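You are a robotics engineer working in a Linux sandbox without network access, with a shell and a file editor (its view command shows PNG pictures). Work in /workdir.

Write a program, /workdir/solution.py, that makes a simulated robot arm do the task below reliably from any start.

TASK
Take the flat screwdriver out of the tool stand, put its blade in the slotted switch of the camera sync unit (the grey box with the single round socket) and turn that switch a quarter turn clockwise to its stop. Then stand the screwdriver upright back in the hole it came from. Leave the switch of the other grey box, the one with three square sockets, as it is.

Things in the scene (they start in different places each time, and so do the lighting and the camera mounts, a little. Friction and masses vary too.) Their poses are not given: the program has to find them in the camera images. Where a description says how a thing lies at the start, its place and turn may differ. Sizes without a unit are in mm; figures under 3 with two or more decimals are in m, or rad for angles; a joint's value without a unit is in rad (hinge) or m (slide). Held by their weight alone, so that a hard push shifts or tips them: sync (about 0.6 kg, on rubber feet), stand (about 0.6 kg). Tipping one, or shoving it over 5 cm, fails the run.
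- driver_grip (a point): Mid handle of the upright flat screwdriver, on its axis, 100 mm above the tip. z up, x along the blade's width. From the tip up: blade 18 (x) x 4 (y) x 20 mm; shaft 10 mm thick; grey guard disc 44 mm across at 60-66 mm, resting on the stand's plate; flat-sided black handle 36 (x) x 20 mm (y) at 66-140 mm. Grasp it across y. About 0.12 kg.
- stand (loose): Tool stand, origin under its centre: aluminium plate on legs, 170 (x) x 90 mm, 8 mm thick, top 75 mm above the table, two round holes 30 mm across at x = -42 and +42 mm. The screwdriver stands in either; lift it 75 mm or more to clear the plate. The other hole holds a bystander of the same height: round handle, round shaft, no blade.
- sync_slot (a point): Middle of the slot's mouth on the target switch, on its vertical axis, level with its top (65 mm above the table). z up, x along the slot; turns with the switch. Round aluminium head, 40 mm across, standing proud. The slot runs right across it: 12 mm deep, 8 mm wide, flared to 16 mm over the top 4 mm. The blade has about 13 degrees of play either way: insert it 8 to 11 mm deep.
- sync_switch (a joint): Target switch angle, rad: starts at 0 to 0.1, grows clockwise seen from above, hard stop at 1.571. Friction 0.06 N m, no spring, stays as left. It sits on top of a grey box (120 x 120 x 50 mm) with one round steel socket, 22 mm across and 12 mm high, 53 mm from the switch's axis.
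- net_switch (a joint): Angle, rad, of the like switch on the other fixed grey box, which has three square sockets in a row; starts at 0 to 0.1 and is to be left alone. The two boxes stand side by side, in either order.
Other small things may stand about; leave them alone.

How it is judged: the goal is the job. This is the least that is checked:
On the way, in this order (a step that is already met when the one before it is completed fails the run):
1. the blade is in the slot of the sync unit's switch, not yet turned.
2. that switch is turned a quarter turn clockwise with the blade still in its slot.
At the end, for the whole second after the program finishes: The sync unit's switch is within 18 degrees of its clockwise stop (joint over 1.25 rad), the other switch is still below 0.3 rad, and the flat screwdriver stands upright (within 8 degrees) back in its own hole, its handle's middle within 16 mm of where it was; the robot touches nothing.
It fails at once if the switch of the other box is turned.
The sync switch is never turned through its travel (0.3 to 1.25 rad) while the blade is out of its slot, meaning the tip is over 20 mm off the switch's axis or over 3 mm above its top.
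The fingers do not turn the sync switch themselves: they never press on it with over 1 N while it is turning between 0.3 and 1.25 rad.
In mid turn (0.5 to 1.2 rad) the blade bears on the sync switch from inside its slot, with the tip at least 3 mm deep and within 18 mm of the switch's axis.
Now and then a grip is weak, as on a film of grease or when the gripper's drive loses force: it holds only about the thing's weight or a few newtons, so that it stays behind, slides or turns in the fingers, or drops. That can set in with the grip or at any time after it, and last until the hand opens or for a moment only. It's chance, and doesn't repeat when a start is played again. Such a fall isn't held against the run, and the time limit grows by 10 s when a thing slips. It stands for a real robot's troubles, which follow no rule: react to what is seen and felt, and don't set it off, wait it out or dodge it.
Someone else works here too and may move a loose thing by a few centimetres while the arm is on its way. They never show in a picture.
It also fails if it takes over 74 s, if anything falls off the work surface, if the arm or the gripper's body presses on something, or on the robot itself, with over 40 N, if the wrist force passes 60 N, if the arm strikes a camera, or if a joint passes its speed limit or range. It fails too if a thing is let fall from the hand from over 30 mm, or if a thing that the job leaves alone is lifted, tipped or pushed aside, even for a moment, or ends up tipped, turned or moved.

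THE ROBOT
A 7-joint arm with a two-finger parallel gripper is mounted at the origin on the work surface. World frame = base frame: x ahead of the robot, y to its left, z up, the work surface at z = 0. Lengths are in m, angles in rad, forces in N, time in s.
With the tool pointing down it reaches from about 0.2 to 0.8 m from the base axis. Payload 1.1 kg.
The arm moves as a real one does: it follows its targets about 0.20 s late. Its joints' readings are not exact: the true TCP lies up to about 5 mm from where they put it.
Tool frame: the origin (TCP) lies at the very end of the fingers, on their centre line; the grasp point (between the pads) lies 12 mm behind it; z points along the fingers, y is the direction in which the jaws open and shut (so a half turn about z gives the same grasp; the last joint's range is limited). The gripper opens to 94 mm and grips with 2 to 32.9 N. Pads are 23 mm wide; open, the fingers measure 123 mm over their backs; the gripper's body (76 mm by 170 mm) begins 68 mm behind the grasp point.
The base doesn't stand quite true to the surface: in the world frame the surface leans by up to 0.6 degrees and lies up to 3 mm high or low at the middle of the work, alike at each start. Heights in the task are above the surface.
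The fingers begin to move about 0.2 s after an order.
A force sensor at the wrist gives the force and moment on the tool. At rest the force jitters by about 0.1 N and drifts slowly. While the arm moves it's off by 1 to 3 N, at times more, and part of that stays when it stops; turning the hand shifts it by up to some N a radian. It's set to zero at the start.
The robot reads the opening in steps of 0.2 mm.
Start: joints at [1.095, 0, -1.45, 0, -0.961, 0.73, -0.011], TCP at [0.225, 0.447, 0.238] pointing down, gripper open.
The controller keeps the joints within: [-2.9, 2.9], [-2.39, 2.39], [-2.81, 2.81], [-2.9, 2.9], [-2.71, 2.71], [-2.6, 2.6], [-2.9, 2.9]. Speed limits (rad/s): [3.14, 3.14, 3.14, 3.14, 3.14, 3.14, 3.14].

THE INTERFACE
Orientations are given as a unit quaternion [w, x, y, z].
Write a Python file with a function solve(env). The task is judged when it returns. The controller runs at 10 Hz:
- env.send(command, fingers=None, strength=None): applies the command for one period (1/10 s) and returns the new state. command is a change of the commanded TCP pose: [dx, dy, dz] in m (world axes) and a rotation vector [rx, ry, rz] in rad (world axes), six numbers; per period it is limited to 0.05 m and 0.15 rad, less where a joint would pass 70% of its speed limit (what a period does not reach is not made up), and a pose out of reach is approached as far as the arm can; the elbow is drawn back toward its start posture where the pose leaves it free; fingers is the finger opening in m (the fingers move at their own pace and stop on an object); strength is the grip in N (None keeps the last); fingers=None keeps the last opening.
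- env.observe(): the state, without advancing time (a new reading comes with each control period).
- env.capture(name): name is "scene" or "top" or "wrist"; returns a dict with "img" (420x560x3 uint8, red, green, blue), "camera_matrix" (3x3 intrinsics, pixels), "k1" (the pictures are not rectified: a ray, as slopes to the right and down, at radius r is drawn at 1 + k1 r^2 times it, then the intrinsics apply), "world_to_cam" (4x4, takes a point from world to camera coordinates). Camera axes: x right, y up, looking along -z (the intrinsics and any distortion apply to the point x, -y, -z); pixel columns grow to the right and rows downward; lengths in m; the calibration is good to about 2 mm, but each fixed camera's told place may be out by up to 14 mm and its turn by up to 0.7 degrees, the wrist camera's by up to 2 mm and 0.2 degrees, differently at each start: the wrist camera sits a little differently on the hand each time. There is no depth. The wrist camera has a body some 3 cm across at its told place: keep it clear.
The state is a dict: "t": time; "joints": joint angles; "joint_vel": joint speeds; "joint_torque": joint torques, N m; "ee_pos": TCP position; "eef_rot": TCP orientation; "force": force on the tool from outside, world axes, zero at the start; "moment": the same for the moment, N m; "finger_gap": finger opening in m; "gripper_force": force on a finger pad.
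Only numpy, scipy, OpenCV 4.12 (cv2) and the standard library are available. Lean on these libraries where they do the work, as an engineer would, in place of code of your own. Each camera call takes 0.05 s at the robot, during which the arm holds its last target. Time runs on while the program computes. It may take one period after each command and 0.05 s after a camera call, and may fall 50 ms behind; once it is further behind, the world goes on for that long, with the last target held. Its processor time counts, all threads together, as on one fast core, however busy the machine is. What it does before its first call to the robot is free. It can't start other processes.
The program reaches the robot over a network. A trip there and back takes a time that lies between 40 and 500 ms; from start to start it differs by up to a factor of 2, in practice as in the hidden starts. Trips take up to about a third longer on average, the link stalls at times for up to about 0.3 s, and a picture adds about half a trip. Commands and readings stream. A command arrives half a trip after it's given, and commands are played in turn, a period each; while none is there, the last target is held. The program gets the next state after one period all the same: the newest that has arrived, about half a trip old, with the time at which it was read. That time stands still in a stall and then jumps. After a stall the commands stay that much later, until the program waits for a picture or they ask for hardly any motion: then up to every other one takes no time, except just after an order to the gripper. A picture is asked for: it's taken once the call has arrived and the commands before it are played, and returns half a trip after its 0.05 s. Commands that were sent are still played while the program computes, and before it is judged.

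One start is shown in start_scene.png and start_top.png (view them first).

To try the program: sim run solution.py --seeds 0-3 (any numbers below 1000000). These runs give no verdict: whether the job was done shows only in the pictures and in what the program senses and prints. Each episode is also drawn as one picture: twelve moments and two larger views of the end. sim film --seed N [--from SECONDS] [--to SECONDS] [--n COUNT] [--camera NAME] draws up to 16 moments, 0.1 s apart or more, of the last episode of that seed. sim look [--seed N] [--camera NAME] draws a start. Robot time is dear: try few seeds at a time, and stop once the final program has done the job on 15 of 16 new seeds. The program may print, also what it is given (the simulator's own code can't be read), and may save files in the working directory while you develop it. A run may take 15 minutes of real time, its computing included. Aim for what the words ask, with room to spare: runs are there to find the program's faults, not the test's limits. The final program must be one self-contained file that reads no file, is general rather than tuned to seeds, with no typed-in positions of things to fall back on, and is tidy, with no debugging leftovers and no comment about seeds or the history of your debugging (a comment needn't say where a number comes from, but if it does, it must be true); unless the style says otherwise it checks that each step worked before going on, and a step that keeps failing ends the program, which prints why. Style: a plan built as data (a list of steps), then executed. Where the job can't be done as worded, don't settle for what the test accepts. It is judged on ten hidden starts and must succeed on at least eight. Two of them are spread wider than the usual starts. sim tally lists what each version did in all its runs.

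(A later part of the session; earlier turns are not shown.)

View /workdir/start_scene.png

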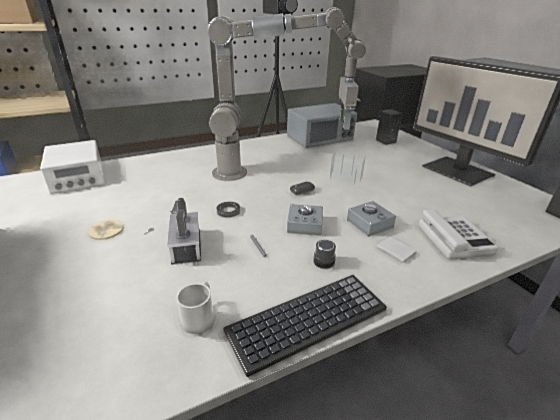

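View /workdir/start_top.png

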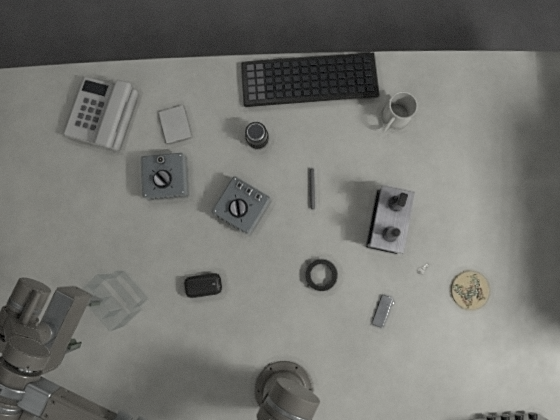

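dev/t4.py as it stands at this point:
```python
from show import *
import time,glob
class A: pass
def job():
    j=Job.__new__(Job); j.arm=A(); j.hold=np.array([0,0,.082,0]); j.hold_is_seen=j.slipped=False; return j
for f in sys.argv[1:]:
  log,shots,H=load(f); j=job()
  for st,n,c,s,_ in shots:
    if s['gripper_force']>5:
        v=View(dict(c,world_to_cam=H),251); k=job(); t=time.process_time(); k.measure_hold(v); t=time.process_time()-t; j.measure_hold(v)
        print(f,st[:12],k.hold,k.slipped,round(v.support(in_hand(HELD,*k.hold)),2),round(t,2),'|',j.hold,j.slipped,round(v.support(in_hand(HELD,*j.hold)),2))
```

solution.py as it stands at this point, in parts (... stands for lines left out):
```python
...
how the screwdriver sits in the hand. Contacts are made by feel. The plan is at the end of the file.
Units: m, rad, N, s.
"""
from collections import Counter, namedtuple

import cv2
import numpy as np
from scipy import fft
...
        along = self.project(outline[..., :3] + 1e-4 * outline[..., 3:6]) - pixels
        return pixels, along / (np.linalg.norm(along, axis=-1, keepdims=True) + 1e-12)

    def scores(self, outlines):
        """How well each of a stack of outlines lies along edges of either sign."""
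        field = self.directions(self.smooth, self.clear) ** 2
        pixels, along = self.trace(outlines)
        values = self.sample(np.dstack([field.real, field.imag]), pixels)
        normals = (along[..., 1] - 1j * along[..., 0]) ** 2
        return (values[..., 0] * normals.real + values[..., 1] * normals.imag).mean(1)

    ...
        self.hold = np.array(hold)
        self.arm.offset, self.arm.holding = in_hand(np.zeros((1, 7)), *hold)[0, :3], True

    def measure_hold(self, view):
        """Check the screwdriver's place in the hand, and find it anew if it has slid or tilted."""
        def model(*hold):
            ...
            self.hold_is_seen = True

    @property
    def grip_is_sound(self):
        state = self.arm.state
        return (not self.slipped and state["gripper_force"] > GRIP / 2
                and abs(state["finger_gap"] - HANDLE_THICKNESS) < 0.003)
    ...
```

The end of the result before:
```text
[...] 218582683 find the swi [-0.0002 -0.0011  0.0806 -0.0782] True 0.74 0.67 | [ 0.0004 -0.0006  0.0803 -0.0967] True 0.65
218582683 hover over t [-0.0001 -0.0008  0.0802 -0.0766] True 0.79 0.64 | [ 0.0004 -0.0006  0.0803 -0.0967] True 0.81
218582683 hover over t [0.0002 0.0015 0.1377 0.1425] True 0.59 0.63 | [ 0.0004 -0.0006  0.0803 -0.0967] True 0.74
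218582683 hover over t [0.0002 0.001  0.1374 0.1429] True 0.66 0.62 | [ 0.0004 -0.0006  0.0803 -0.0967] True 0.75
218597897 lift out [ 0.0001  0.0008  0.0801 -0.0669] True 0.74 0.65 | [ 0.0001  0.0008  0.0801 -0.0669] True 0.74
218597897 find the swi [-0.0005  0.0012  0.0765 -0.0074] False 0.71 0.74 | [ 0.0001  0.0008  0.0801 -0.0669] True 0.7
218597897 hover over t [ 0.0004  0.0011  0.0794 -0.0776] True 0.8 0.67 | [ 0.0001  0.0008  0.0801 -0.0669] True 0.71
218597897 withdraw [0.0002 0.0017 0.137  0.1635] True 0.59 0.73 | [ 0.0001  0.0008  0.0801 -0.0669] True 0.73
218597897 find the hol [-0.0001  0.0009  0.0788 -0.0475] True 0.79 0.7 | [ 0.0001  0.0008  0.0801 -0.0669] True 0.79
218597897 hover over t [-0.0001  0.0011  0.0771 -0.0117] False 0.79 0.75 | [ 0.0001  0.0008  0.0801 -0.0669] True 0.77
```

```bash
cd /workdir; cat > dev/ed.py <<'E'
class Ed:
    def __init__(s,f='/workdir/solution.py'): s.f=f; s.s=open(f).read()
    def rep(s,a,b):
        assert s.s.count(a)>=1,a
        s.s=s.s.replace(a,b)
    def between(s,a,b,new):
        i=s.s.index(a); j=s.s.index(b,i) if b else len(s.s); s.s=s.s[:i]+new+s.s[j:]
    def save(s): open(s.f,'w').write(s.s)
E
cd dev; python3 - <<'E'
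from ed import *
e=Ed()
e.between('    def measure_hold(','    @property\n    def grip_is_sound','''    def search_hold(self, view, sides, lengths, tilts):
        """The best fitting of a grid of holds, refined, and its support."""
        ahead, best_score, best = self.hold[0], -np.inf, None
        grid = np.stack(np.meshgrid(self.hold[1] + sides, lengths), -1).reshape(-1, 2, 1, 1)
        for tilt in tilts:
            base, aside, longer = (in_hand(HELD, ahead, *shift, tilt) for shift in ((0, 0), (1, 0), (0, 1)))
            scores = view.scores(base + grid[:, 0] * (aside - base) + grid[:, 1] * (longer - base))
            scores -= 0.1 * np.tanh(abs(tilt - self.hold[3]) / 0.1)
            if scores.max() > best_score:
                best_score, best = scores.max(), [ahead, *grid[scores.argmax(), :, 0, 0], tilt]
        best = view.fit(lambda *hold: in_hand(HELD, *hold), best, [0.0002, 0.001, 0.001, 0.003], (1.5,))
        return view.support(in_hand(HELD, *best)), best

    def measure_hold(self, view):
        """Check the screwdriver's place in the hand, and find it anew if it has slid or tilted."""
        _, _, length, tilt = self.hold
        steps = np.arange(-3, 4) if self.hold_is_seen else np.arange(-8, 9)
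        support, hold = self.search_hold(view, 0.0003 * steps, length + 0.001 * steps, [tilt])
        if support < 0.6:
            wide_support, wide = self.search_hold(view, 0.0004 * steps[1::2],
                                                  np.arange(DISC_HIGH, TOOL_LENGTH, 0.0015), np.arange(-0.4, 0.41, 0.02))
            if wide_support > max(support + 0.1, 0.5):
                self.slipped, self.hold_is_seen, support, hold = True, False, wide_support, wide
        if support > 0.45 and not self.hold_is_seen:
            self.set_hold(hold)
            self.hold_is_seen = True

''')
e.rep('''        field = self.directions(self.smooth, self.clear) ** 2
        pixels, along = self.trace(outlines)
        values = self.sample(np.dstack([field.real, field.imag]), pixels)
''','''        pixels, along = self.trace(outlines)
        values = self.sample(self.unsigned_directions, pixels)
''')
e.rep('''    def scores(self, outlines):''','''    @cached_property
    def unsigned_directions(self):
        field = self.directions(self.smooth, self.clear) ** 2
        return np.dstack([field.real, field.imag])

    def scores(self, outlines):''')
e.rep('from collections import Counter, namedtuple\n','from collections import Counter, namedtuple\nfrom functools import cached_property\n')
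e.save()
E
python3 t4.py 218582683 218597897; cd ..; sim run dev/rec.py --seeds 2-5 | cut -c1-210
```

```text
218582683 lift out [-0.     -0.0003  0.0753 -0.0087] False 0.79 0.02 | [-0.     -0.0003  0.0753 -0.0087] False 0.79
218582683 find the swi [-0.0002 -0.0004  0.0749 -0.0163] True 0.68 0.37 | [-0.0002 -0.0004  0.0749 -0.0164] True 0.67
218582683 hover over t [-0.0001 -0.0004  0.0751 -0.0087] False 0.76 0.02 | [-0.0002 -0.0004  0.0749 -0.0164] True 0.71
218582683 hover over t [-0.     -0.0003  0.0746 -0.0086] False 0.8 0.02 | [-0.0002 -0.0004  0.0749 -0.0164] True 0.8
218582683 hover over t [-0.0001 -0.0003  0.0747 -0.008 ] False 0.71 0.02 | [-0.0002 -0.0004  0.0749 -0.0164] True 0.7
218597897 lift out [-0.      0.0011  0.0763 -0.0082] False 0.74 0.03 | [-0.      0.0011  0.0763 -0.0082] False 0.74
218597897 find the swi [-0.0002  0.0012  0.0753 -0.0057] False 0.69 0.02 | [-0.      0.0011  0.0763 -0.0082] False 0.69
218597897 hover over t [-0.0001  0.0012  0.0761 -0.0086] False 0.76 0.02 | [-0.      0.0011  0.0763 -0.0082] False 0.75
218597897 withdraw [-0.0001  0.0012  0.0746 -0.0041] False 0.66 0.02 | [-0.      0.0011  0.0763 -0.0082] False 0.71
218597897 find the hol [-0.0002  0.0011  0.0755 -0.0058] False 0.74 0.02 | [-0.      0.0011  0.0763 -0.0082] False 0.78
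218597897 hover over t [ 0.      0.0012  0.0762 -0.0079] False 0.76 0.02 | [-0.      0.0011  0.0763 -0.0082] False 0.76
seed 2: ran (38.58 s, 0.49 s of it while the program computed)
  peaks (forces smoothed over 0.04 s; joint_speed as a share of its limit): {'wrist_N': 18.46, 'joint_speed': 0.52}; upsets: ['sync was moved 19 mm at 15.4 s']
  printed:
    Done at 37.2 s: the switch stands at 1.56 rad.
    /workdir/dev/runs/218868050.pkl
      0.4 survey                   hold [0. 0. 0. 0.] ang 0.000 stand [ 0.562 -0.292  0.     0.   ] drv None sync [ 0.5523  0.0408  0.0005 -0.2971] gf 0
      4.5 find the screwdriver     hold [0. 0. 0. 0.] ang 0.000 stand [ 0.6359 -0.2962  0.      3.0916] drv [ 0.6338 -0.2974 -0.      0.1756] sync [ 0.5523  0.0408  0.0005 -0.2971] gf 0
      5.8 aim at the screwdriver   hold [0. 0. 0. 0.] ang 0.000 stand [ 0.6361 -0.2953  0.      3.0916] drv [ 0.634  -0.2965  0.0003  0.1737] sync [ 0.5523  0.0408  0.0005 -0.2971] gf 0
     10.6 grasp                    hold [-0.0004  0.      0.0821  0.    ] ang 0.000 stand [ 0.6361 -0.2953  0.      3.0916] drv [ 0.634  -0.2965  0.0003  0.1737] sync [ 0.5523  0.0408  0.0005 -0.2971] gf 32
     12.0 lift out                 hold [-0.0003 -0.0005  0.0785 -0.0066] ang 0.000 stand [ 0.6336 -0.2965  0.0039  3.0916] drv [ 0.634  -0.2965  0.0003  0.1737] sync [ 0.5523  0.0408  0.0005 -0.2971] gf 32
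     14.5 find the switch          hold [-0.0003 -0.0005  0.0785 -0.0066] ang 0.085 stand [ 0.6336 -0.2965  0.0039  3.0916] drv [ 0.634  -0.2965  0.0003  0.1737] sync [ 0.5392  0.0366  0.0024 -0.2913] gf 32
     15.9 hover over the slot      hold [-0.0003 -0.0005  0.0785 -0.0066] ang 0.090 stand [ 0.6336 -0.2965  0.0039  3.0916] drv [ 0.634  -0.2965  0.0003  0.1737] sync [ 0.5555  0.0283  0.0033 -0.2917] gf 32
     19.6 insert the blade         hold [-0.0003 -0.0005  0.0785 -0.0066] ang 0.090 stand [ 0.6336 -0.2965  0.0039  3.0916] drv [ 0.634  -0.2965  0.0003  0.1737] sync [ 0.5555  0.0286  0.0036 -0.2917] gf 32
     24.9 turn the switch          hold [-0.0003 -0.0005  0.0785 -0.0066] ang 0.090 stand [ 0.6336 -0.2965  0.0039  3.0916] drv [ 0.634  -0.2965  0.0003  0.1737] sync [ 0.5555  0.0286  0.0036 -0.2917] gf 32
     26.0 withdraw                 hold [-0.0003 -0.0005  0.0785 -0.0066] ang 1.562 stand [ 0.6336 -0.2965  0.0039  3.0916] drv [ 0.634  -0.2965  0.0003  0.1737] sync [ 0.5548  0.0291  0.0033 -0.342 ] gf 32
     28.8 find the hole            hold [-0.0003 -0.0005  0.0785 -0.0066] ang 1.562 stand [ 0.6356 -0.2985  0.0039  3.0916] drv [ 0.634  -0.2965  0.0003  0.1737] sync [ 0.5548  0.0291  0.0033 -0.342 ] gf 32
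     30.8 hover over the hole      hold [-0.0003 -0.0005  0.0785 -0.0066] ang 1.562 stand [ 0.6337 -0.2965  0.0039  3.0916] drv [ 0.634  -0.2965  0.0003  0.1737] sync [ 0.5548  0.0291  0.0033 -0.342 ] gf 32
     35.2 lower into the hole      hold [-0.0003 -0.0005  0.0785 -0.0066] ang 1.562 stand [ 0.6337 -0.2965  0.0039  3.0916] drv [ 0.6337 -0.2965  0.0039  0.1737] sync [ 0.5548  0.0291  0.0033 -0.342 ] gf 32
     36.3 release                  hold [-0.0003 -0.0005  0.0785 -0.0066] ang 1.562 stand [ 0.6337 -0.2965  0.0039  3.0916] drv [ 0.6337 -0.2965  0.0039  0.1737] sync [ 0.5548  0.0291  0.0033 -0.342 ] gf 0
     37.2 check that it stands     hold [-0.0003 -0.0005  0.0785 -0.0066] ang 1.562 stand [ 0.6355 -0.2966  0.0039  3.0916] drv [ 0.6355 -0.2966  0.0034  0.1826] sync [ 0.5548  0.0291  0.0033 -0.342 ] gf 0
seed 3: ran (41.1 s, 0.42 s of it while the program computed)
  peaks (forces smoothed over 0.04 s; joint_speed as a share of its limit): {'wrist_N': 17.67, 'joint_speed': 0.52}; upsets: ['sync was moved 25 mm at 14.6 s']
  printed:
    Done at 39.7 s: the switch stands at 1.56 rad.
    /workdir/dev/runs/218869152.pkl
      0.6 survey                   hold [0. 0. 0. 0.] ang 0.000 stand [ 0.4441 -0.229   0.      0.3142] drv None sync [ 0.509   0.3093 -0.0004  0.0338] gf 0
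      4.4 find the screwdriver     hold [0. 0. 0. 0.] ang 0.000 stand [ 0.4491 -0.2215  0.      0.3642] drv [ 0.4461 -0.2215  0.0001  0.2303] sync [ 0.509   0.3093 -0.0004  0.0338] gf 0
      5.8 aim at the screwdriver   hold [0. 0. 0. 0.] ang 0.000 stand [ 0.4497 -0.2218  0.      0.3642] drv [ 0.4467 -0.2218  0.0005  0.2298] sync [ 0.509   0.3093 -0.0004  0.0338] gf 0
     10.6 grasp                    hold [-0.0007  0.      0.083   0.    ] ang 0.000 stand [ 0.4497 -0.2218  0.      0.3642] drv [ 0.4467 -0.2218  0.0005  0.2298] sync [ 0.509   0.3093 -0.0004  0.0338] gf 32
     12.3 lift out                 hold [-0.0007 -0.0002  0.0791 -0.0087] ang 0.000 stand [ 0.4461 -0.2217  0.0045  0.3642] drv [ 0.4467 -0.2218  0.0005  0.2298] sync [ 0.509   0.3093 -0.0004  0.0338] gf 32
     15.5 find the switch          hold [-0.0007 -0.0002  0.0791 -0.0087] ang 0.093 stand [ 0.4461 -0.2217  0.0045  0.3642] drv [ 0.4467 -0.2218  0.0005  0.2298] sync [0.4976 0.3386 0.0035 0.0524] gf 32
     17.1 hover over the slot      hold [-0.0007 -0.0002  0.0791 -0.0087] ang 0.081 stand [ 0.4461 -0.2217  0.0045  0.3642] drv [ 0.4467 -0.2218  0.0005  0.2298] sync [0.4969 0.3389 0.0044 0.054 ] gf 32
     21.2 insert the blade         hold [-0.0007 -0.0002  0.0791 -0.0087] ang 0.081 stand [ 0.4461 -0.2217  0.0045  0.3642] drv [ 0.4467 -0.2218  0.0005  0.2298] sync [0.4968 0.339  0.0046 0.0545] gf 32
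     26.8 turn the switch          hold [-0.0007 -0.0002  0.0791 -0.0087] ang 0.081 stand [ 0.4461 -0.2217  0.0045  0.3642] drv [ 0.4467 -0.2218  0.0005  0.2298] sync [0.4968 0.339  0.0046 0.0545] gf 32
     27.9 withdraw                 hold [-0.0007 -0.0002  0.0791 -0.0087] ang 1.565 stand [ 0.4461 -0.2217  0.0045  0.3642] drv [ 0.4467 -0.2218  0.0005  0.2298] sync [0.4976 0.3392 0.0041 0.0247] gf 32
     31.6 find the hole            hold [-0.0007 -0.0002  0.0791 -0.0087] ang 1.565 stand [ 0.4461 -0.2217  0.0045  0.3642] drv [ 0.4467 -0.2218  0.0005  0.2298] sync [0.4976 0.3392 0.0041 0.0247] gf 32
     33.3 hover over the hole      hold [-0.0007 -0.0002  0.0791 -0.0087] ang 1.565 stand [ 0.4461 -0.2216  0.0045  0.3642] drv [ 0.4467 -0.2218  0.0005  0.2298] sync [0.4976 0.3392 0.0041 0.0247] gf 32
     37.5 lower into the hole      hold [-0.0007 -0.0002  0.0791 -0.0087] ang 1.565 stand [ 0.4461 -0.2216  0.0045  0.3642] drv [ 0.4461 -0.2216  0.0045  0.2298] sync [0.4976 0.3392 0.0041 0.0247] gf 32
     38.7 release                  hold [-0.0007 -0.0002  0.0791 -0.0087] ang 1.565 stand [ 0.4461 -0.2216  0.0045  0.3642] drv [ 0.4461 -0.2216  0.0045  0.2298] sync [0.4976 0.3392 0.0041 0.0247] gf 0
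     39.7 check that it stands     hold [-0.0007 -0.0002  0.0791 -0.0087] ang 1.565 stand [ 0.4486 -0.2216  0.0045  0.3642] drv [ 0.4486 -0.2216  0.0044  0.2438] sync [0.4976 0.3392 0.0041 0.0247] gf 0
seed 4: ran (38.71 s, 0.54 s of it while the program computed)
  peaks (forces smoothed over 0.04 s; joint_speed as a share of its limit): {'wrist_N': 15.75, 'joint_speed': 0.49}
  printed:
    Done at 37.3 s: the switch stands at 1.56 rad.
    /workdir/dev/runs/218869928.pkl
      0.5 survey                   hold [0. 0. 0. 0.] ang 0.000 stand [ 0.5254 -0.3191  0.      2.6704] drv None sync [ 0.619  -0.0127 -0.001  -0.3448] gf 0
      4.6 find the screwdriver     hold [0. 0. 0. 0.] ang 0.000 stand [ 0.5429 -0.3241  0.      2.7204] drv [ 0.543  -0.3261  0.      2.9572] sync [ 0.619  -0.0127 -0.001  -0.3448] gf 0
      5.9 aim at the screwdriver   hold [0. 0. 0. 0.] ang 0.000 stand [ 0.5434 -0.3228  0.      2.7204] drv [ 0.5435 -0.3248  0.0003  2.9567] sync [ 0.619  -0.0127 -0.001  -0.3448] gf 0
     10.6 grasp                    hold [-0.0007  0.      0.0825  0.    ] ang 0.000 stand [ 0.5434 -0.3228  0.      2.7204] drv [ 0.5435 -0.3248  0.0003  2.9567] sync [ 0.619  -0.0127 -0.001  -0.3448] gf 32
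     12.1 lift out                 hold [-0.0007 -0.0003  0.0803 -0.0069] ang 0.000 stand [ 0.5431 -0.3249  0.0025  2.7204] drv [ 0.5435 -0.3248  0.0003  2.9567] sync [ 0.619  -0.0127 -0.001  -0.3448] gf 32
     14.6 find the switch          hold [-0.0007 -0.0003  0.0803 -0.0069] ang 0.069 stand [ 0.5431 -0.3249  0.0025  2.7204] drv [ 0.5435 -0.3248  0.0003  2.9567] sync [ 0.6319 -0.015   0.0011 -0.2955] gf 32
     16.2 hover over the slot      hold [-0.0007 -0.0003  0.0803 -0.0069] ang 0.043 stand [ 0.5431 -0.3249  0.0025  2.7204] drv [ 0.5435 -0.3248  0.0003  2.9567] sync [ 0.6316 -0.0142  0.0016 -0.2958] gf 32
     20.0 insert the blade         hold [-0.0007 -0.0003  0.0803 -0.0069] ang 0.043 stand [ 0.5431 -0.3249  0.0025  2.7204] drv [ 0.5435 -0.3248  0.0003  2.9567] sync [ 0.6316 -0.014   0.002  -0.2956] gf 32
     25.5 turn the switch          hold [-0.0007 -0.0003  0.0803 -0.0069] ang 0.043 stand [ 0.5431 -0.3249  0.0025  2.7204] drv [ 0.5435 -0.3248  0.0003  2.9567] sync [ 0.6316 -0.014   0.002  -0.2956] gf 32
     26.6 withdraw                 hold [-0.0007 -0.0003  0.0803 -0.0069] ang 1.564 stand [ 0.5431 -0.3249  0.0025  2.7204] drv [ 0.5435 -0.3248  0.0003  2.9567] sync [ 0.6324 -0.0146  0.0017 -0.3152] gf 32
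     29.2 find the hole            hold [-0.0007 -0.0003  0.0803 -0.0069] ang 1.564 stand [ 0.5431 -0.3249  0.0025  2.7204] drv [ 0.5435 -0.3248  0.0003  2.9567] sync [ 0.6324 -0.0146  0.0017 -0.3152] gf 32
     31.2 hover over the hole      hold [-0.0007 -0.0003  0.0803 -0.0069] ang 1.564 stand [ 0.5432 -0.325   0.0025  2.7204] drv [ 0.5435 -0.3248  0.0003  2.9567] sync [ 0.6324 -0.0146  0.0017 -0.3152] gf 32
     35.1 lower into the hole      hold [-0.0007 -0.0003  0.0803 -0.0069] ang 1.564 stand [ 0.5432 -0.325   0.0025  2.7204] drv [ 0.5432 -0.325   0.0025 -0.1849] sync [ 0.6324 -0.0146  0.0017 -0.3152] gf 32
     36.3 release                  hold [-0.0007 -0.0003  0.0803 -0.0069] ang 1.564 stand [ 0.5432 -0.325   0.0025  2.7204] drv [ 0.5432 -0.325   0.0025 -0.1849] sync [ 0.6324 -0.0146  0.0017 -0.3152] gf 0
     37.3 check that it stands     hold [-0.0007 -0.0003  0.0803 -0.0069] ang 1.564 stand [ 0.5447 -0.3251  0.0025  2.7204] drv [ 0.5447 -0.3251  0.0024 -0.1806] sync [ 0.6324 -0.0146  0.0017 -0.3152] gf 0
seed 5: ran (38.77 s, 0.52 s of it while the program computed)
  peaks (forces smoothed over 0.04 s; joint_speed as a share of its limit): {'wrist_N': 18.5, 'joint_speed': 0.48}
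  printed:
    Done at 37.4 s: the switch stands at 1.56 rad.
    /workdir/dev/runs/218868381.pkl
      0.4 survey                   hold [0. 0. 0. 0.] ang 0.000 stand [ 0.594 -0.244  0.     0.   ] drv None sync [ 0.5376  0.2081 -0.0003 -0.1911] gf 0
      4.5 find the screwdriver     hold [0. 0. 0. 0.] ang 0.000 stand [ 0.609 -0.249  0.    -0.   ] drv [ 0.6057 -0.2472  0.      3.0812] sync [ 0.5376  0.2081 -0.0003 -0.1911] gf 0
      5.8 aim at the screwdriver   hold [0. 0. 0. 0.] ang 0.000 stand [ 0.6091 -0.2492  0.     -0.    ] drv [ 0.6058 -0.2474  0.0003  3.0844] sync [ 0.5376  0.2081 -0.0003 -0.1911] gf 0
     10.8 grasp                    hold [-0.0002  0.      0.0823  0.    ] ang 0.000 stand [ 0.6091 -0.2492  0.     -0.    ] drv [ 0.6058 -0.2474  0.0003  3.0844] sync [ 0.5376  0.2081 -0.0003 -0.1911] gf 32
     12.2 lift out                 hold [-0.0003 -0.0008  0.0792 -0.0046] ang 0.000 stand [ 0.6056 -0.2471  0.0034 -0.    ] drv [ 0.6058 -0.2474  0.0003  3.0844] sync [ 0.5376  0.2081 -0.0003 -0.1911] gf 32
     15.2 find the switch          hold [-0.0003 -0.0008  0.0792 -0.0046] ang 0.050 stand [ 0.6056 -0.2471  0.0034 -0.    ] drv [ 0.6058 -0.2474  0.0003  3.0844] sync [ 0.542   0.2089  0.0018 -0.1571] gf 32
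     16.6 hover over the slot      hold [-0.0003 -0.0008  0.0792 -0.0046] ang 0.031 stand [ 0.6056 -0.2471  0.0034 -0.    ] drv [ 0.6058 -0.2474  0.0003  3.0844] sync [ 0.5413  0.2095  0.0025 -0.1549] gf 32
     20.2 insert the blade         hold [-0.0003 -0.0008  0.0792 -0.0046] ang 0.031 stand [ 0.6056 -0.2471  0.0034 -0.    ] drv [ 0.6058 -0.2474  0.0003  3.0844] sync [ 0.5412  0.2097  0.0027 -0.1547] gf 32
     25.6 turn the switch          hold [-0.0003 -0.0008  0.0792 -0.0046] ang 0.031 stand [ 0.6056 -0.2471  0.0034 -0.    ] drv [ 0.6058 -0.2474  0.0003  3.0844] sync [ 0.5412  0.2097  0.0027 -0.1547] gf 32
     26.7 withdraw                 hold [-0.0003 -0.0008  0.0792 -0.0046] ang 1.565 stand [ 0.6056 -0.2471  0.0034 -0.    ] drv [ 0.6058 -0.2474  0.0003  3.0844] sync [ 0.5419  0.2102  0.0023 -0.1893] gf 32
     29.8 find the hole            hold [-0.0003 -0.0008  0.0792 -0.0046] ang 1.565 stand [ 0.6056 -0.2471  0.0034 -0.    ] drv [ 0.6058 -0.2474  0.0003  3.0844] sync [ 0.5419  0.2102  0.0023 -0.1893] gf 32
     31.4 hover over the hole      hold [-0.0003 -0.0008  0.0792 -0.0046] ang 1.565 stand [ 0.6056 -0.2472  0.0034 -0.    ] drv [ 0.6058 -0.2474  0.0003  3.0844] sync [ 0.5419  0.2102  0.0023 -0.1893] gf 32
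     35.3 lower into the hole      hold [-0.0003 -0.0008  0.0792 -0.0046] ang 1.565 stand [ 0.6056 -0.2472  0.0034 -0.    ] drv [ 0.6056 -0.2472  0.0034 -0.0572] sync [ 0.5419  0.2102  0.0023 -0.1893] gf 32
     36.4 release                  hold [-0.0003 -0.0008  0.0792 -0.0046] ang 1.565 stand [ 0.6056 -0.2472  0.0034 -0.    ] drv [ 0.6056 -0.2472  0.0034 -0.0572] sync [ 0.5419  0.2102  0.0023 -0.1893] gf 0
     37.4 check that it stands     hold [-0.0003 -0.0008  0.0792 -0.0046] ang 1.565 stand [ 0.6074 -0.2472  0.0034 -0.    ] drv [ 0.6074 -0.2472  0.0032 -0.0522] sync [ 0.5419  0.2102  0.0023 -0.1893] gf 0
seed 2 drawn, picture: /workdir/pics/film_10_2.png
seed 3 drawn, picture: /workdir/pics/film_10_3.png
seed 4 drawn, picture: /workdir/pics/film_10_4.png
seed 5 drawn, picture: /workdir/pics/film_10_5.png
4 run
```

View /workdir/pics/film_10_2.png

```bash
cd /workdir/dev; python3 show.py 218868050 17.7 25 | cut -c1-150; python3 show.py 218868050 5.8 10.7 | cut -c1-150 | awk 'NR%2'
```

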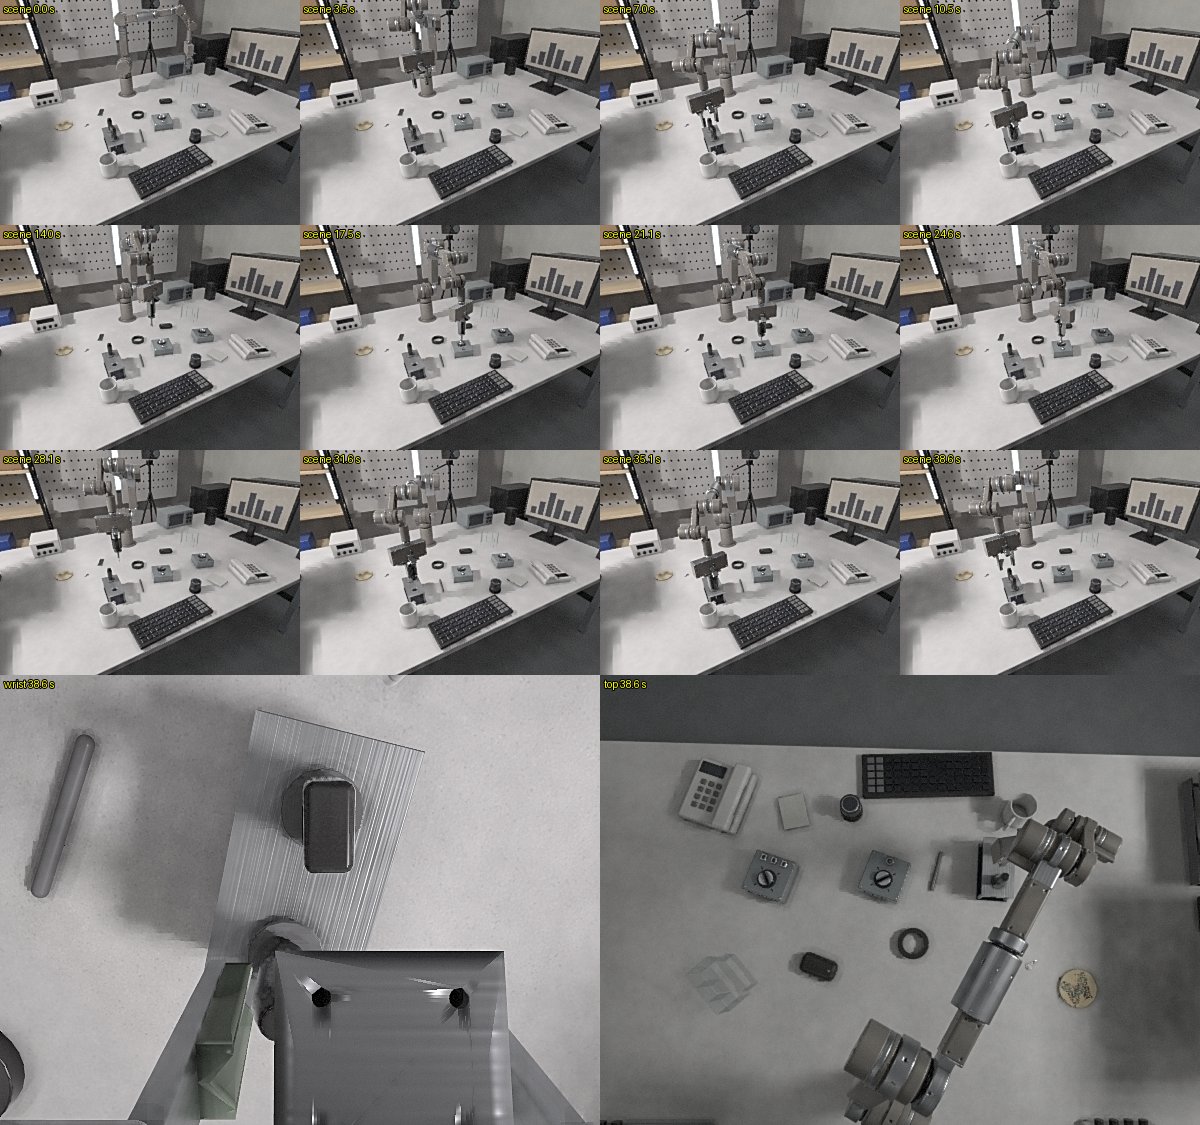

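```text
17.77 insert t z0.1375 e[0.8 0.6 7.4] y0.403 -0.000 F[-1.1 -1.1 -1.6] M[-0.001  0.005  0.016] 19.8 32.0
17.87 insert t z0.1359 e[0.6 0.6 6.8] y0.403 -0.000 F[-0.9 -0.8 -0.9] M[0.005 0.005 0.016] 19.8 32.0
17.97 insert t z0.1337 e[0.3 0.6 6.7] y0.403 -0.000 F[-0.9 -1.  -1.2] M[-0.001  0.015  0.015] 19.8 32.0
18.07 insert t z0.1313 e[0.3 0.6 7.1] y0.403 -0.000 F[-0.6 -1.  -0.6] M[0.009 0.009 0.019] 19.8 32.0
18.17 insert t z0.1294 e[0.3 0.6 7.1] y0.403 -0.000 F[-0.3 -1.  -0.9] M[0.006 0.009 0.012] 19.8 32.0
18.27 insert t z0.1275 e[0.5 0.6 8.1] y0.403 -0.000 F[-2.6 -0.5  7.9] M[0.048 0.468 0.02 ] 19.8 32.0
18.37 insert t z0.1356 e[ 1.2  0.6 -0.1] y0.403 -0.000 F[-3.7 -0.7 15. ] M[0.029 0.79  0.025] 19.8 32.0
18.47 insert t z0.1386 e[ 1.8  0.7 -3.2] y0.403 -0.000 F[-4.4 -0.6 18.9] M[0.015 0.958 0.02 ] 19.8 32.0
18.57 insert t z0.1416 e[ 1.8  0.7 -6.2] y0.403 -0.000 F[-4.4 -0.8 18.4] M[0.023 0.916 0.022] 19.8 32.0
18.67 insert t z0.1436 e[ 1.6  0.6 -8.2] y0.403 -0.000 F[-2.2 -1.1 16.6] M[-0.014  0.382  0.02 ] 19.8 32.0
18.77 insert t z0.1436 e[ 1.4  0.6 -8. ] y0.403 -0.000 F[ 0.4 -1.1  4.7] M[-0.078 -0.265  0.015] 19.8 32.0
18.87 insert t z0.1436 e[-0.4  0.6 -7.8] y0.403 -0.000 F[-0.3 -0.9 -1.5] M[0.006 0.008 0.002] 19.8 32.0
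18.97 insert t z0.1436 e[-1.8  0.5 -6.5] y0.403 -0.000 F[-0.9 -0.4 -1.5] M[-0.004  0.011  0.023] 19.8 32.0
18.97 insert t z0.1381 e[-1.8  0.5 -1. ] y0.403 -0.000 F[-0.9 -0.4 -1.5] M[-0.004  0.011  0.023] 19.8 32.0
19.17 insert t z0.1381 e[-0.6  0.6  2.3] y0.403 -0.000 F[-1.1 -0.6 -1.2] M[-0.011  0.005  0.018] 19.8 32.0
19.27 insert t z0.1381 e[-0.2  0.2  4. ] y0.403 0.000 F[-0.9 -1.2 -1.1] M[-0.003 -0.     0.007] 19.8 32.0
19.37 insert t z0.1381 e[0.  0.1 4.6] y0.403 0.000 F[-0.5 -0.9 -1.2] M[ 0.002 -0.004  0.015] 19.8 32.0
19.70 turn the z0.1381 e[1.4 0.2 4.2] y0.399 0.005 F[-1.  -1.  -1.3] M[0.004 0.006 0.02 ] 19.8 32.0
19.80 turn the z0.1381 e[0.5 0.1 3. ] y0.385 0.018 F[-0.8 -0.9 -1.1] M[0.004 0.011 0.024] 19.8 32.0
19.90 turn the z0.1381 e[0.3 0.1 2.3] y0.363 0.041 F[-1.1 -0.7 -1.4] M[-0.004  0.005  0.019] 19.8 32.0
20.00 turn the z0.1381 e[0.2 0.1 2. ] y0.331 0.063 F[-1.1 -1.2 -1.4] M[0.002 0.035 0.023] 19.8 32.0
20.10 turn the z0.1381 e[0.4 0.2 1.9] y0.292 0.087 F[-1.1 -0.9 -1.5] M[0.01  0.    0.014] 19.8 32.0
20.20 turn the z0.1381 e[0.3 0.2 1.8] y0.244 0.111 F[-0.9 -0.4 -1.4] M[0.003 0.008 0.016] 19.8 32.0
20.30 turn the z0.1381 e[0.3 0.2 1.7] y0.189 0.135 F[-0.9 -1.2 -1.2] M[0.006 0.005 0.021] 19.8 32.0
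20.40 turn the z0.1381 e[0.2 0.2 1.7] y0.127 0.157 F[-0.4 -0.9 -1.3] M[0.006 0.009 0.01 ] 19.8 32.0
20.50 turn the z0.1381 e[0.2 0.3 1.7] y0.060 0.178 F[-1.4  0.3 -1.3] M[0.185 0.045 0.025] 19.8 32.0
20.60 turn the z0.1381 e[0.1 0.4 1.7] y-0.014 0.196 F[-1.3  1.8 -1.2] M[0.588 0.135 0.046] 19.8 32.0
20.70 turn the z0.1381 e[0.1 0.4 1.7] y-0.091 0.213 F[-1.1  2.1 -1.6] M[0.573 0.138 0.069] 19.8 32.0
20.80 turn the z0.1381 e[0.  0.4 1.7] y-0.173 0.227 F[-1.7  1.1 -1.2] M[0.501 0.079 0.103] 19.8 32.0
20.90 turn the z0.1381 e[0.  0.4 1.7] y-0.257 0.238 F[-2.3 -0.4 -1. ] M[0.402 0.029 0.102] 19.8 32.0
21.00 turn the z0.1381 e[-0.   0.5  1.7] y-0.343 0.246 F[-1.3  0.2 -0.9] M[ 0.281 -0.011  0.096] 19.8 32.0
21.10 turn the z0.1381 e[-0.   0.4  1.7] y-0.430 0.252 F[-1.4  1.3 -1.3] M[ 0.493 -0.05   0.099] 19.8 32.0
21.20 turn the z0.1381 e[-0.   0.3  1.7] y-0.518 0.255 F[-2.6  1.5 -1.2] M[ 0.585 -0.095  0.107] 19.8 32.0
21.29 turn the z0.1381 e[-0.   0.3  1.7] y-0.604 0.263 F[-1.4  2.2 -1.2] M[ 0.644 -0.107  0.097] 19.8 32.0
21.40 turn the z0.1381 e[-0.  -0.   1.7] y-0.688 0.253 F[-2.1  1.1 -2.1] M[ 0.58  -0.083  0.107] 19.8 32.0
21.50 turn the z0.1381 e[-0.  -0.2  1.7] y-0.770 0.248 F[-1.3  1.6 -1.6] M[ 0.611 -0.072  0.098] 19.8 32.0
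21.60 turn the z0.1381 e[-0.  -0.4  1.7] y-0.847 0.240 F[-2.8  1.3 -1.2] M[ 0.62  -0.058  0.104] 19.8 32.0
21.70 turn the z0.1381 e[-0.  -0.5  1.7] y-0.921 0.229 F[-2.8  1.1 -0.3] M[ 0.615 -0.052  0.093] 19.8 32.0
21.80 turn the z0.1381 e[-0.  -0.6  1.7] y-0.988 0.216 F[-2.4  1.3 -1.6] M[ 0.629 -0.026  0.096] 19.8 32.0
21.90 turn the z0.1381 e[-0.  -0.7  1.7] y-1.050 0.200 F[-2.4  0.9 -0. ] M[ 0.642 -0.012  0.092] 19.8 32.0
22.00 turn the z0.1381 e[-0.  -0.8  1.7] y-1.105 0.182 F[-2.2  1.4 -1.1] M[0.641 0.041 0.079] 19.8 32.0
22.10 turn the z0.1381 e[-0.  -0.9  1.7] y-1.153 0.162 F[-3.   1.8 -0.1] M[0.653 0.062 0.087] 19.8 32.0
22.20 turn the z0.1381 e[ 0.1 -1.1  1.4] y-1.192 0.141 F[-2.1  2.1  1. ] M[ 0.596 -0.271  0.083] 19.8 32.0
22.30 turn the z0.1381 e[ 0.2 -1.2  1.1] y-1.223 0.117 F[-2.1  1.7  0.3] M[ 0.55  -0.232  0.08 ] 19.8 32.0
22.40 turn the z0.1381 e[ 0.2 -1.3  1. ] y-1.246 0.093 F[-1.9  1.2  1.1] M[ 0.524 -0.269  0.07 ] 19.8 32.0
22.50 turn the z0.1381 e[ 0.2 -1.4  0.8] y-1.260 0.067 F[-2.1  1.5  0. ] M[ 0.504 -0.29   0.074] 19.8 32.0
22.60 turn the z0.1381 e[ 0.2 -1.5  0.7] y-1.264 0.041 F[-1.5  1.   0.2] M[ 0.536 -0.409  0.069] 19.8 32.0
22.70 turn the z0.1381 e[ 0.2 -1.8  0.3] y-1.264 0.018 F[-1.1  2.5  0.7] M[ 0.607 -0.522  0.073] 19.8 32.0
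22.80 turn the z0.1381 e[ 0.2 -2.2  0.3] y-1.279 0.019 F[-2.1  1.8 -0. ] M[ 0.565 -0.319  0.062] 19.8 32.0
22.90 turn the z0.1381 e[ 0.3 -1.9  0.3] y-1.294 0.030 F[-2.5  0.9 -0.1] M[ 0.253 -0.182  0.069] 19.8 32.0
23.00 turn the z0.1381 e[ 0.4 -1.6  0.3] y-1.309 0.038 F[-3.2 -0.3 -0.2] M[-0.038 -0.068  0.077] 19.8 32.0
23.10 turn the z0.1381 e[ 0.4 -1.4  0.3] y-1.324 0.041 F[-3.1 -1.2 -0.5] M[-0.314 -0.021  0.081] 19.8 32.0
23.20 turn the z0.1381 e[ 0.3 -1.1  0.4] y-1.339 0.043 F[-2.6 -1.6 -1.1] M[-0.445 -0.101  0.071] 19.8 32.0
23.30 turn the z0.1381 e[ 0.2 -0.9  0.4] y-1.354 0.044 F[-3.  -1.6 -1.4] M[-0.49  -0.094  0.073] 19.8 32.0
23.40 turn the z0.1381 e[ 0.1 -0.7  0.5] y-1.369 0.044 F[-3.1 -1.3 -1.7] M[-0.501 -0.057  0.078] 19.8 32.0
23.50 turn the z0.1381 e[ 0.1 -0.6  0.5] y-1.384 0.045 F[-3.3 -1.7 -1.4] M[-0.379 -0.013  0.074] 19.8 32.0
23.60 turn the z0.1381 e[ 0.1 -0.5  0.5] y-1.399 0.045 F[-3.  -1.3 -1.8] M[-0.363 -0.004  0.079] 19.8 32.0
23.70 turn the z0.1381 e[ 0.1 -0.4  0.5] y-1.414 0.045 F[-3.2 -1.3 -1.8] M[-0.394  0.051  0.073] 19.8 32.0
23.80 turn the z0.1381 e[ 0.  -0.4  0.6] y-1.429 0.045 F[-3.2 -1.4 -1.8] M[-0.328  0.015  0.077] 19.8 32.0
23.89 turn the z0.1381 e[ 0.  -0.3  0.6] y-1.444 0.046 F[-3.1 -0.4 -2.1] M[-0.186  0.016  0.105] 19.8 32.0
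24.00 turn the z0.1381 e[ 0.1 -0.2  0.6] y-1.458 0.044 F[-3.2 -0.1 -3. ] M[-0.058  0.004  0.128] 19.8 32.0
24.10 turn the z0.1381 e[0.1 0.3 0.7] y-1.440 0.011 F[-2.8 -0.1 -3. ] M[-0.076 -0.018  0.114] 19.8 32.0
24.20 turn the z0.1381 e[0.2 0.5 0.7] y-1.390 -0.053 F[-2.8  0.  -2.7] M[-0.019 -0.032  0.112] 19.8 32.0
24.30 turn the z0.1381 e[0.2 0.5 0.7] y-1.322 -0.123 F[-2.8  0.3 -3.1] M[-0.017 -0.023  0.112] 19.8 32.0
24.40 turn the z0.1381 e[0.2 0.5 0.7] y-1.255 -0.170 F[-3.  -0.2 -2.5] M[0.001 0.014 0.056] 19.8 32.0
24.50 turn the z0.1381 e[0.2 0.4 0.7] y-1.205 -0.189 F[-3.1 -0.3 -1.1] M[-0.001  0.007  0.02 ] 19.8 32.0
24.60 turn the z0.1381 e[0.2 0.4 0.7] y-1.187 -0.158 F[-2.7  0.2 -1. ] M[ 0.019 -0.026  0.013] 19.8 32.0
24.70 turn the z0.1381 e[0.2 0.4 0.7] y-1.187 -0.101 F[-3.4 -0.8 -2.1] M[ 0.018 -0.019  0.006] 19.8 32.0
24.80 turn the z0.1381 e[0.2 0.4 0.7] y-1.187 -0.053 F[-2.9  0.2 -1.6] M[ 0.029 -0.033  0.006] 19.8 32.0
24.90 turn the z0.1381 e[0.2 0.4 0.7] y-1.187 -0.023 F[-2.7  0.2 -1. ] M[ 0.025 -0.024  0.006] 19.8 32.0
25.00 withdraw z0.1413 e[ 0.2  0.4 -2.5] y-1.187 -0.009 F[-2.7  0.3 -1.2] M[ 0.021 -0.029  0.008] 19.8 32.0
5.88 grasp z0.1870 e[-4.1 -0.7  5.1] y0.175 -0.000 F[-1.2 -1.3  0.4] M[ 0.015 -0.003  0.014] 54.1 0.0
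6.08 grasp z0.1723 e[-26.   -5.5  16.6] y0.174 0.001 F[-2.  -0.8  1.3] M[0.015 0.003 0.023] 54.1 0.0
6.28 grasp z0.1693 e[-18.2  -6.8   7.2] y0.174 -0.006 F[-1.2 -2.8 -0.3] M[-0.006 -0.008  0.011] 54.1 0.0
6.47 grasp z0.1693 e[-3.3 -1.3 -0.1] y0.174 -0.001 F[-1.  -0.6 -0.1] M[ 0.014 -0.019  0.018] 54.1 0.0
6.89 grasp z0.1648 e[-12.9  -1.9   5.8] y0.174 -0.000 F[-1.  -1.1  0.3] M[0.005 0.012 0.01 ] 54.1 0.0
7.09 grasp z0.1633 e[-10.3  -1.7   5. ] y0.174 -0.001 F[-1.3 -1.2  0.2] M[ 0.01  -0.008  0.016] 54.1 0.0
7.29 grasp z0.1633 e[-1.4  0.4  0.5] y0.174 0.001 F[-1.4 -1.3  0.3] M[ 0.02 -0.02  0.02] 54.1 0.0
7.49 grasp z0.1593 e[0.2 0.6 4.8] y0.174 0.000 F[-1.3 -0.8  0. ] M[ 0.005 -0.007  0.018] 54.1 0.0
7.69 grasp z0.1513 e[ 0.5  0.4 13.1] y0.174 0.000 F[-1.6 -1.  -0.2] M[0.008 0.002 0.025] 54.1 0.0
7.89 grasp z0.1495 e[ 2.4 -0.5 10.4] y0.174 0.000 F[-1.5 -1.8  0.3] M[ 0.009 -0.012  0.013] 54.1 0.0
8.09 grasp z0.1483 e[0.7 0.3 4. ] y0.174 -0.000 F[-1.3 -0.7  0.8] M[0.012 0.001 0.019] 54.1 0.0
8.29 grasp z0.1483 e[0.5 0.4 1.6] y0.174 -0.000 F[-1.4 -0.9 -0. ] M[ 0.009 -0.003  0.021] 54.1 0.0
8.49 grasp z0.1356 e[ 0.4  0.5 13.8] y0.174 -0.000 F[-0.9 -1.2  0. ] M[0.006 0.001 0.02 ] 54.1 0.0
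8.69 grasp z0.1101 e[ 0.9  0.2 33.6] y0.174 -0.000 F[-0.8 -1.4  0.1] M[ 0.005 -0.014  0.022] 54.1 0.0
8.89 grasp z0.0973 e[ 0.4  0.5 25.2] y0.174 -0.000 F[-1.3 -1.1  0.2] M[ 0.01  -0.003  0.01 ] 54.1 0.0
9.09 grasp z0.0973 e[-0.3  0.8  5.5] y0.174 -0.000 F[-1.3 -1.3 -0.3] M[0.009 0.002 0.015] 54.1 0.0
9.29 grasp z0.0973 e[0.3 0.5 1.4] y0.174 -0.000 F[-1.  -1.3 -0.2] M[ 0.014 -0.001  0.029] 54.1 0.0
9.49 grasp z0.0973 e[0.7 0.3 1.4] y0.174 -0.000 F[-1.3 -1.3  0. ] M[ 0.013 -0.001  0.03 ] 54.1 0.0
9.69 grasp z0.0973 e[0.8 0.3 1.4] y0.174 -0.000 F[-1.3 -1.2  0.1] M[ 0.017 -0.004  0.027] 54.1 0.0
9.89 grasp z0.0973 e[0.9 0.2 1. ] y0.174 -0.000 F[-1.3 -1.2 -0.3] M[ 0.012 -0.005  0.027] 54.1 0.0
10.09 grasp z0.0973 e[0.9 0.2 0.4] y0.174 -0.000 F[-1.2 -1.3 -0. ] M[0.013 0.005 0.012] 54.1 0.0
10.29 grasp z0.0973 e[0.3 0.5 0.2] y0.174 -0.000 F[-1.1 -1.4 -0.4] M[ 0.009 -0.001  0.016] 42.9 0.0
10.49 grasp z0.0973 e[0.1 0.6 0.1] y0.174 -0.000 F[-1.4 -1.3  0.1] M[-0.007  0.047  0.019] 19.8 32.0
10.69 lift out z0.0999 e[ 0.1  0.6 -2.4] y0.174 -0.000 F[-0.6 -1.3  1.7] M[-0.04  -0.069  0.014] 19.8 32.0
```

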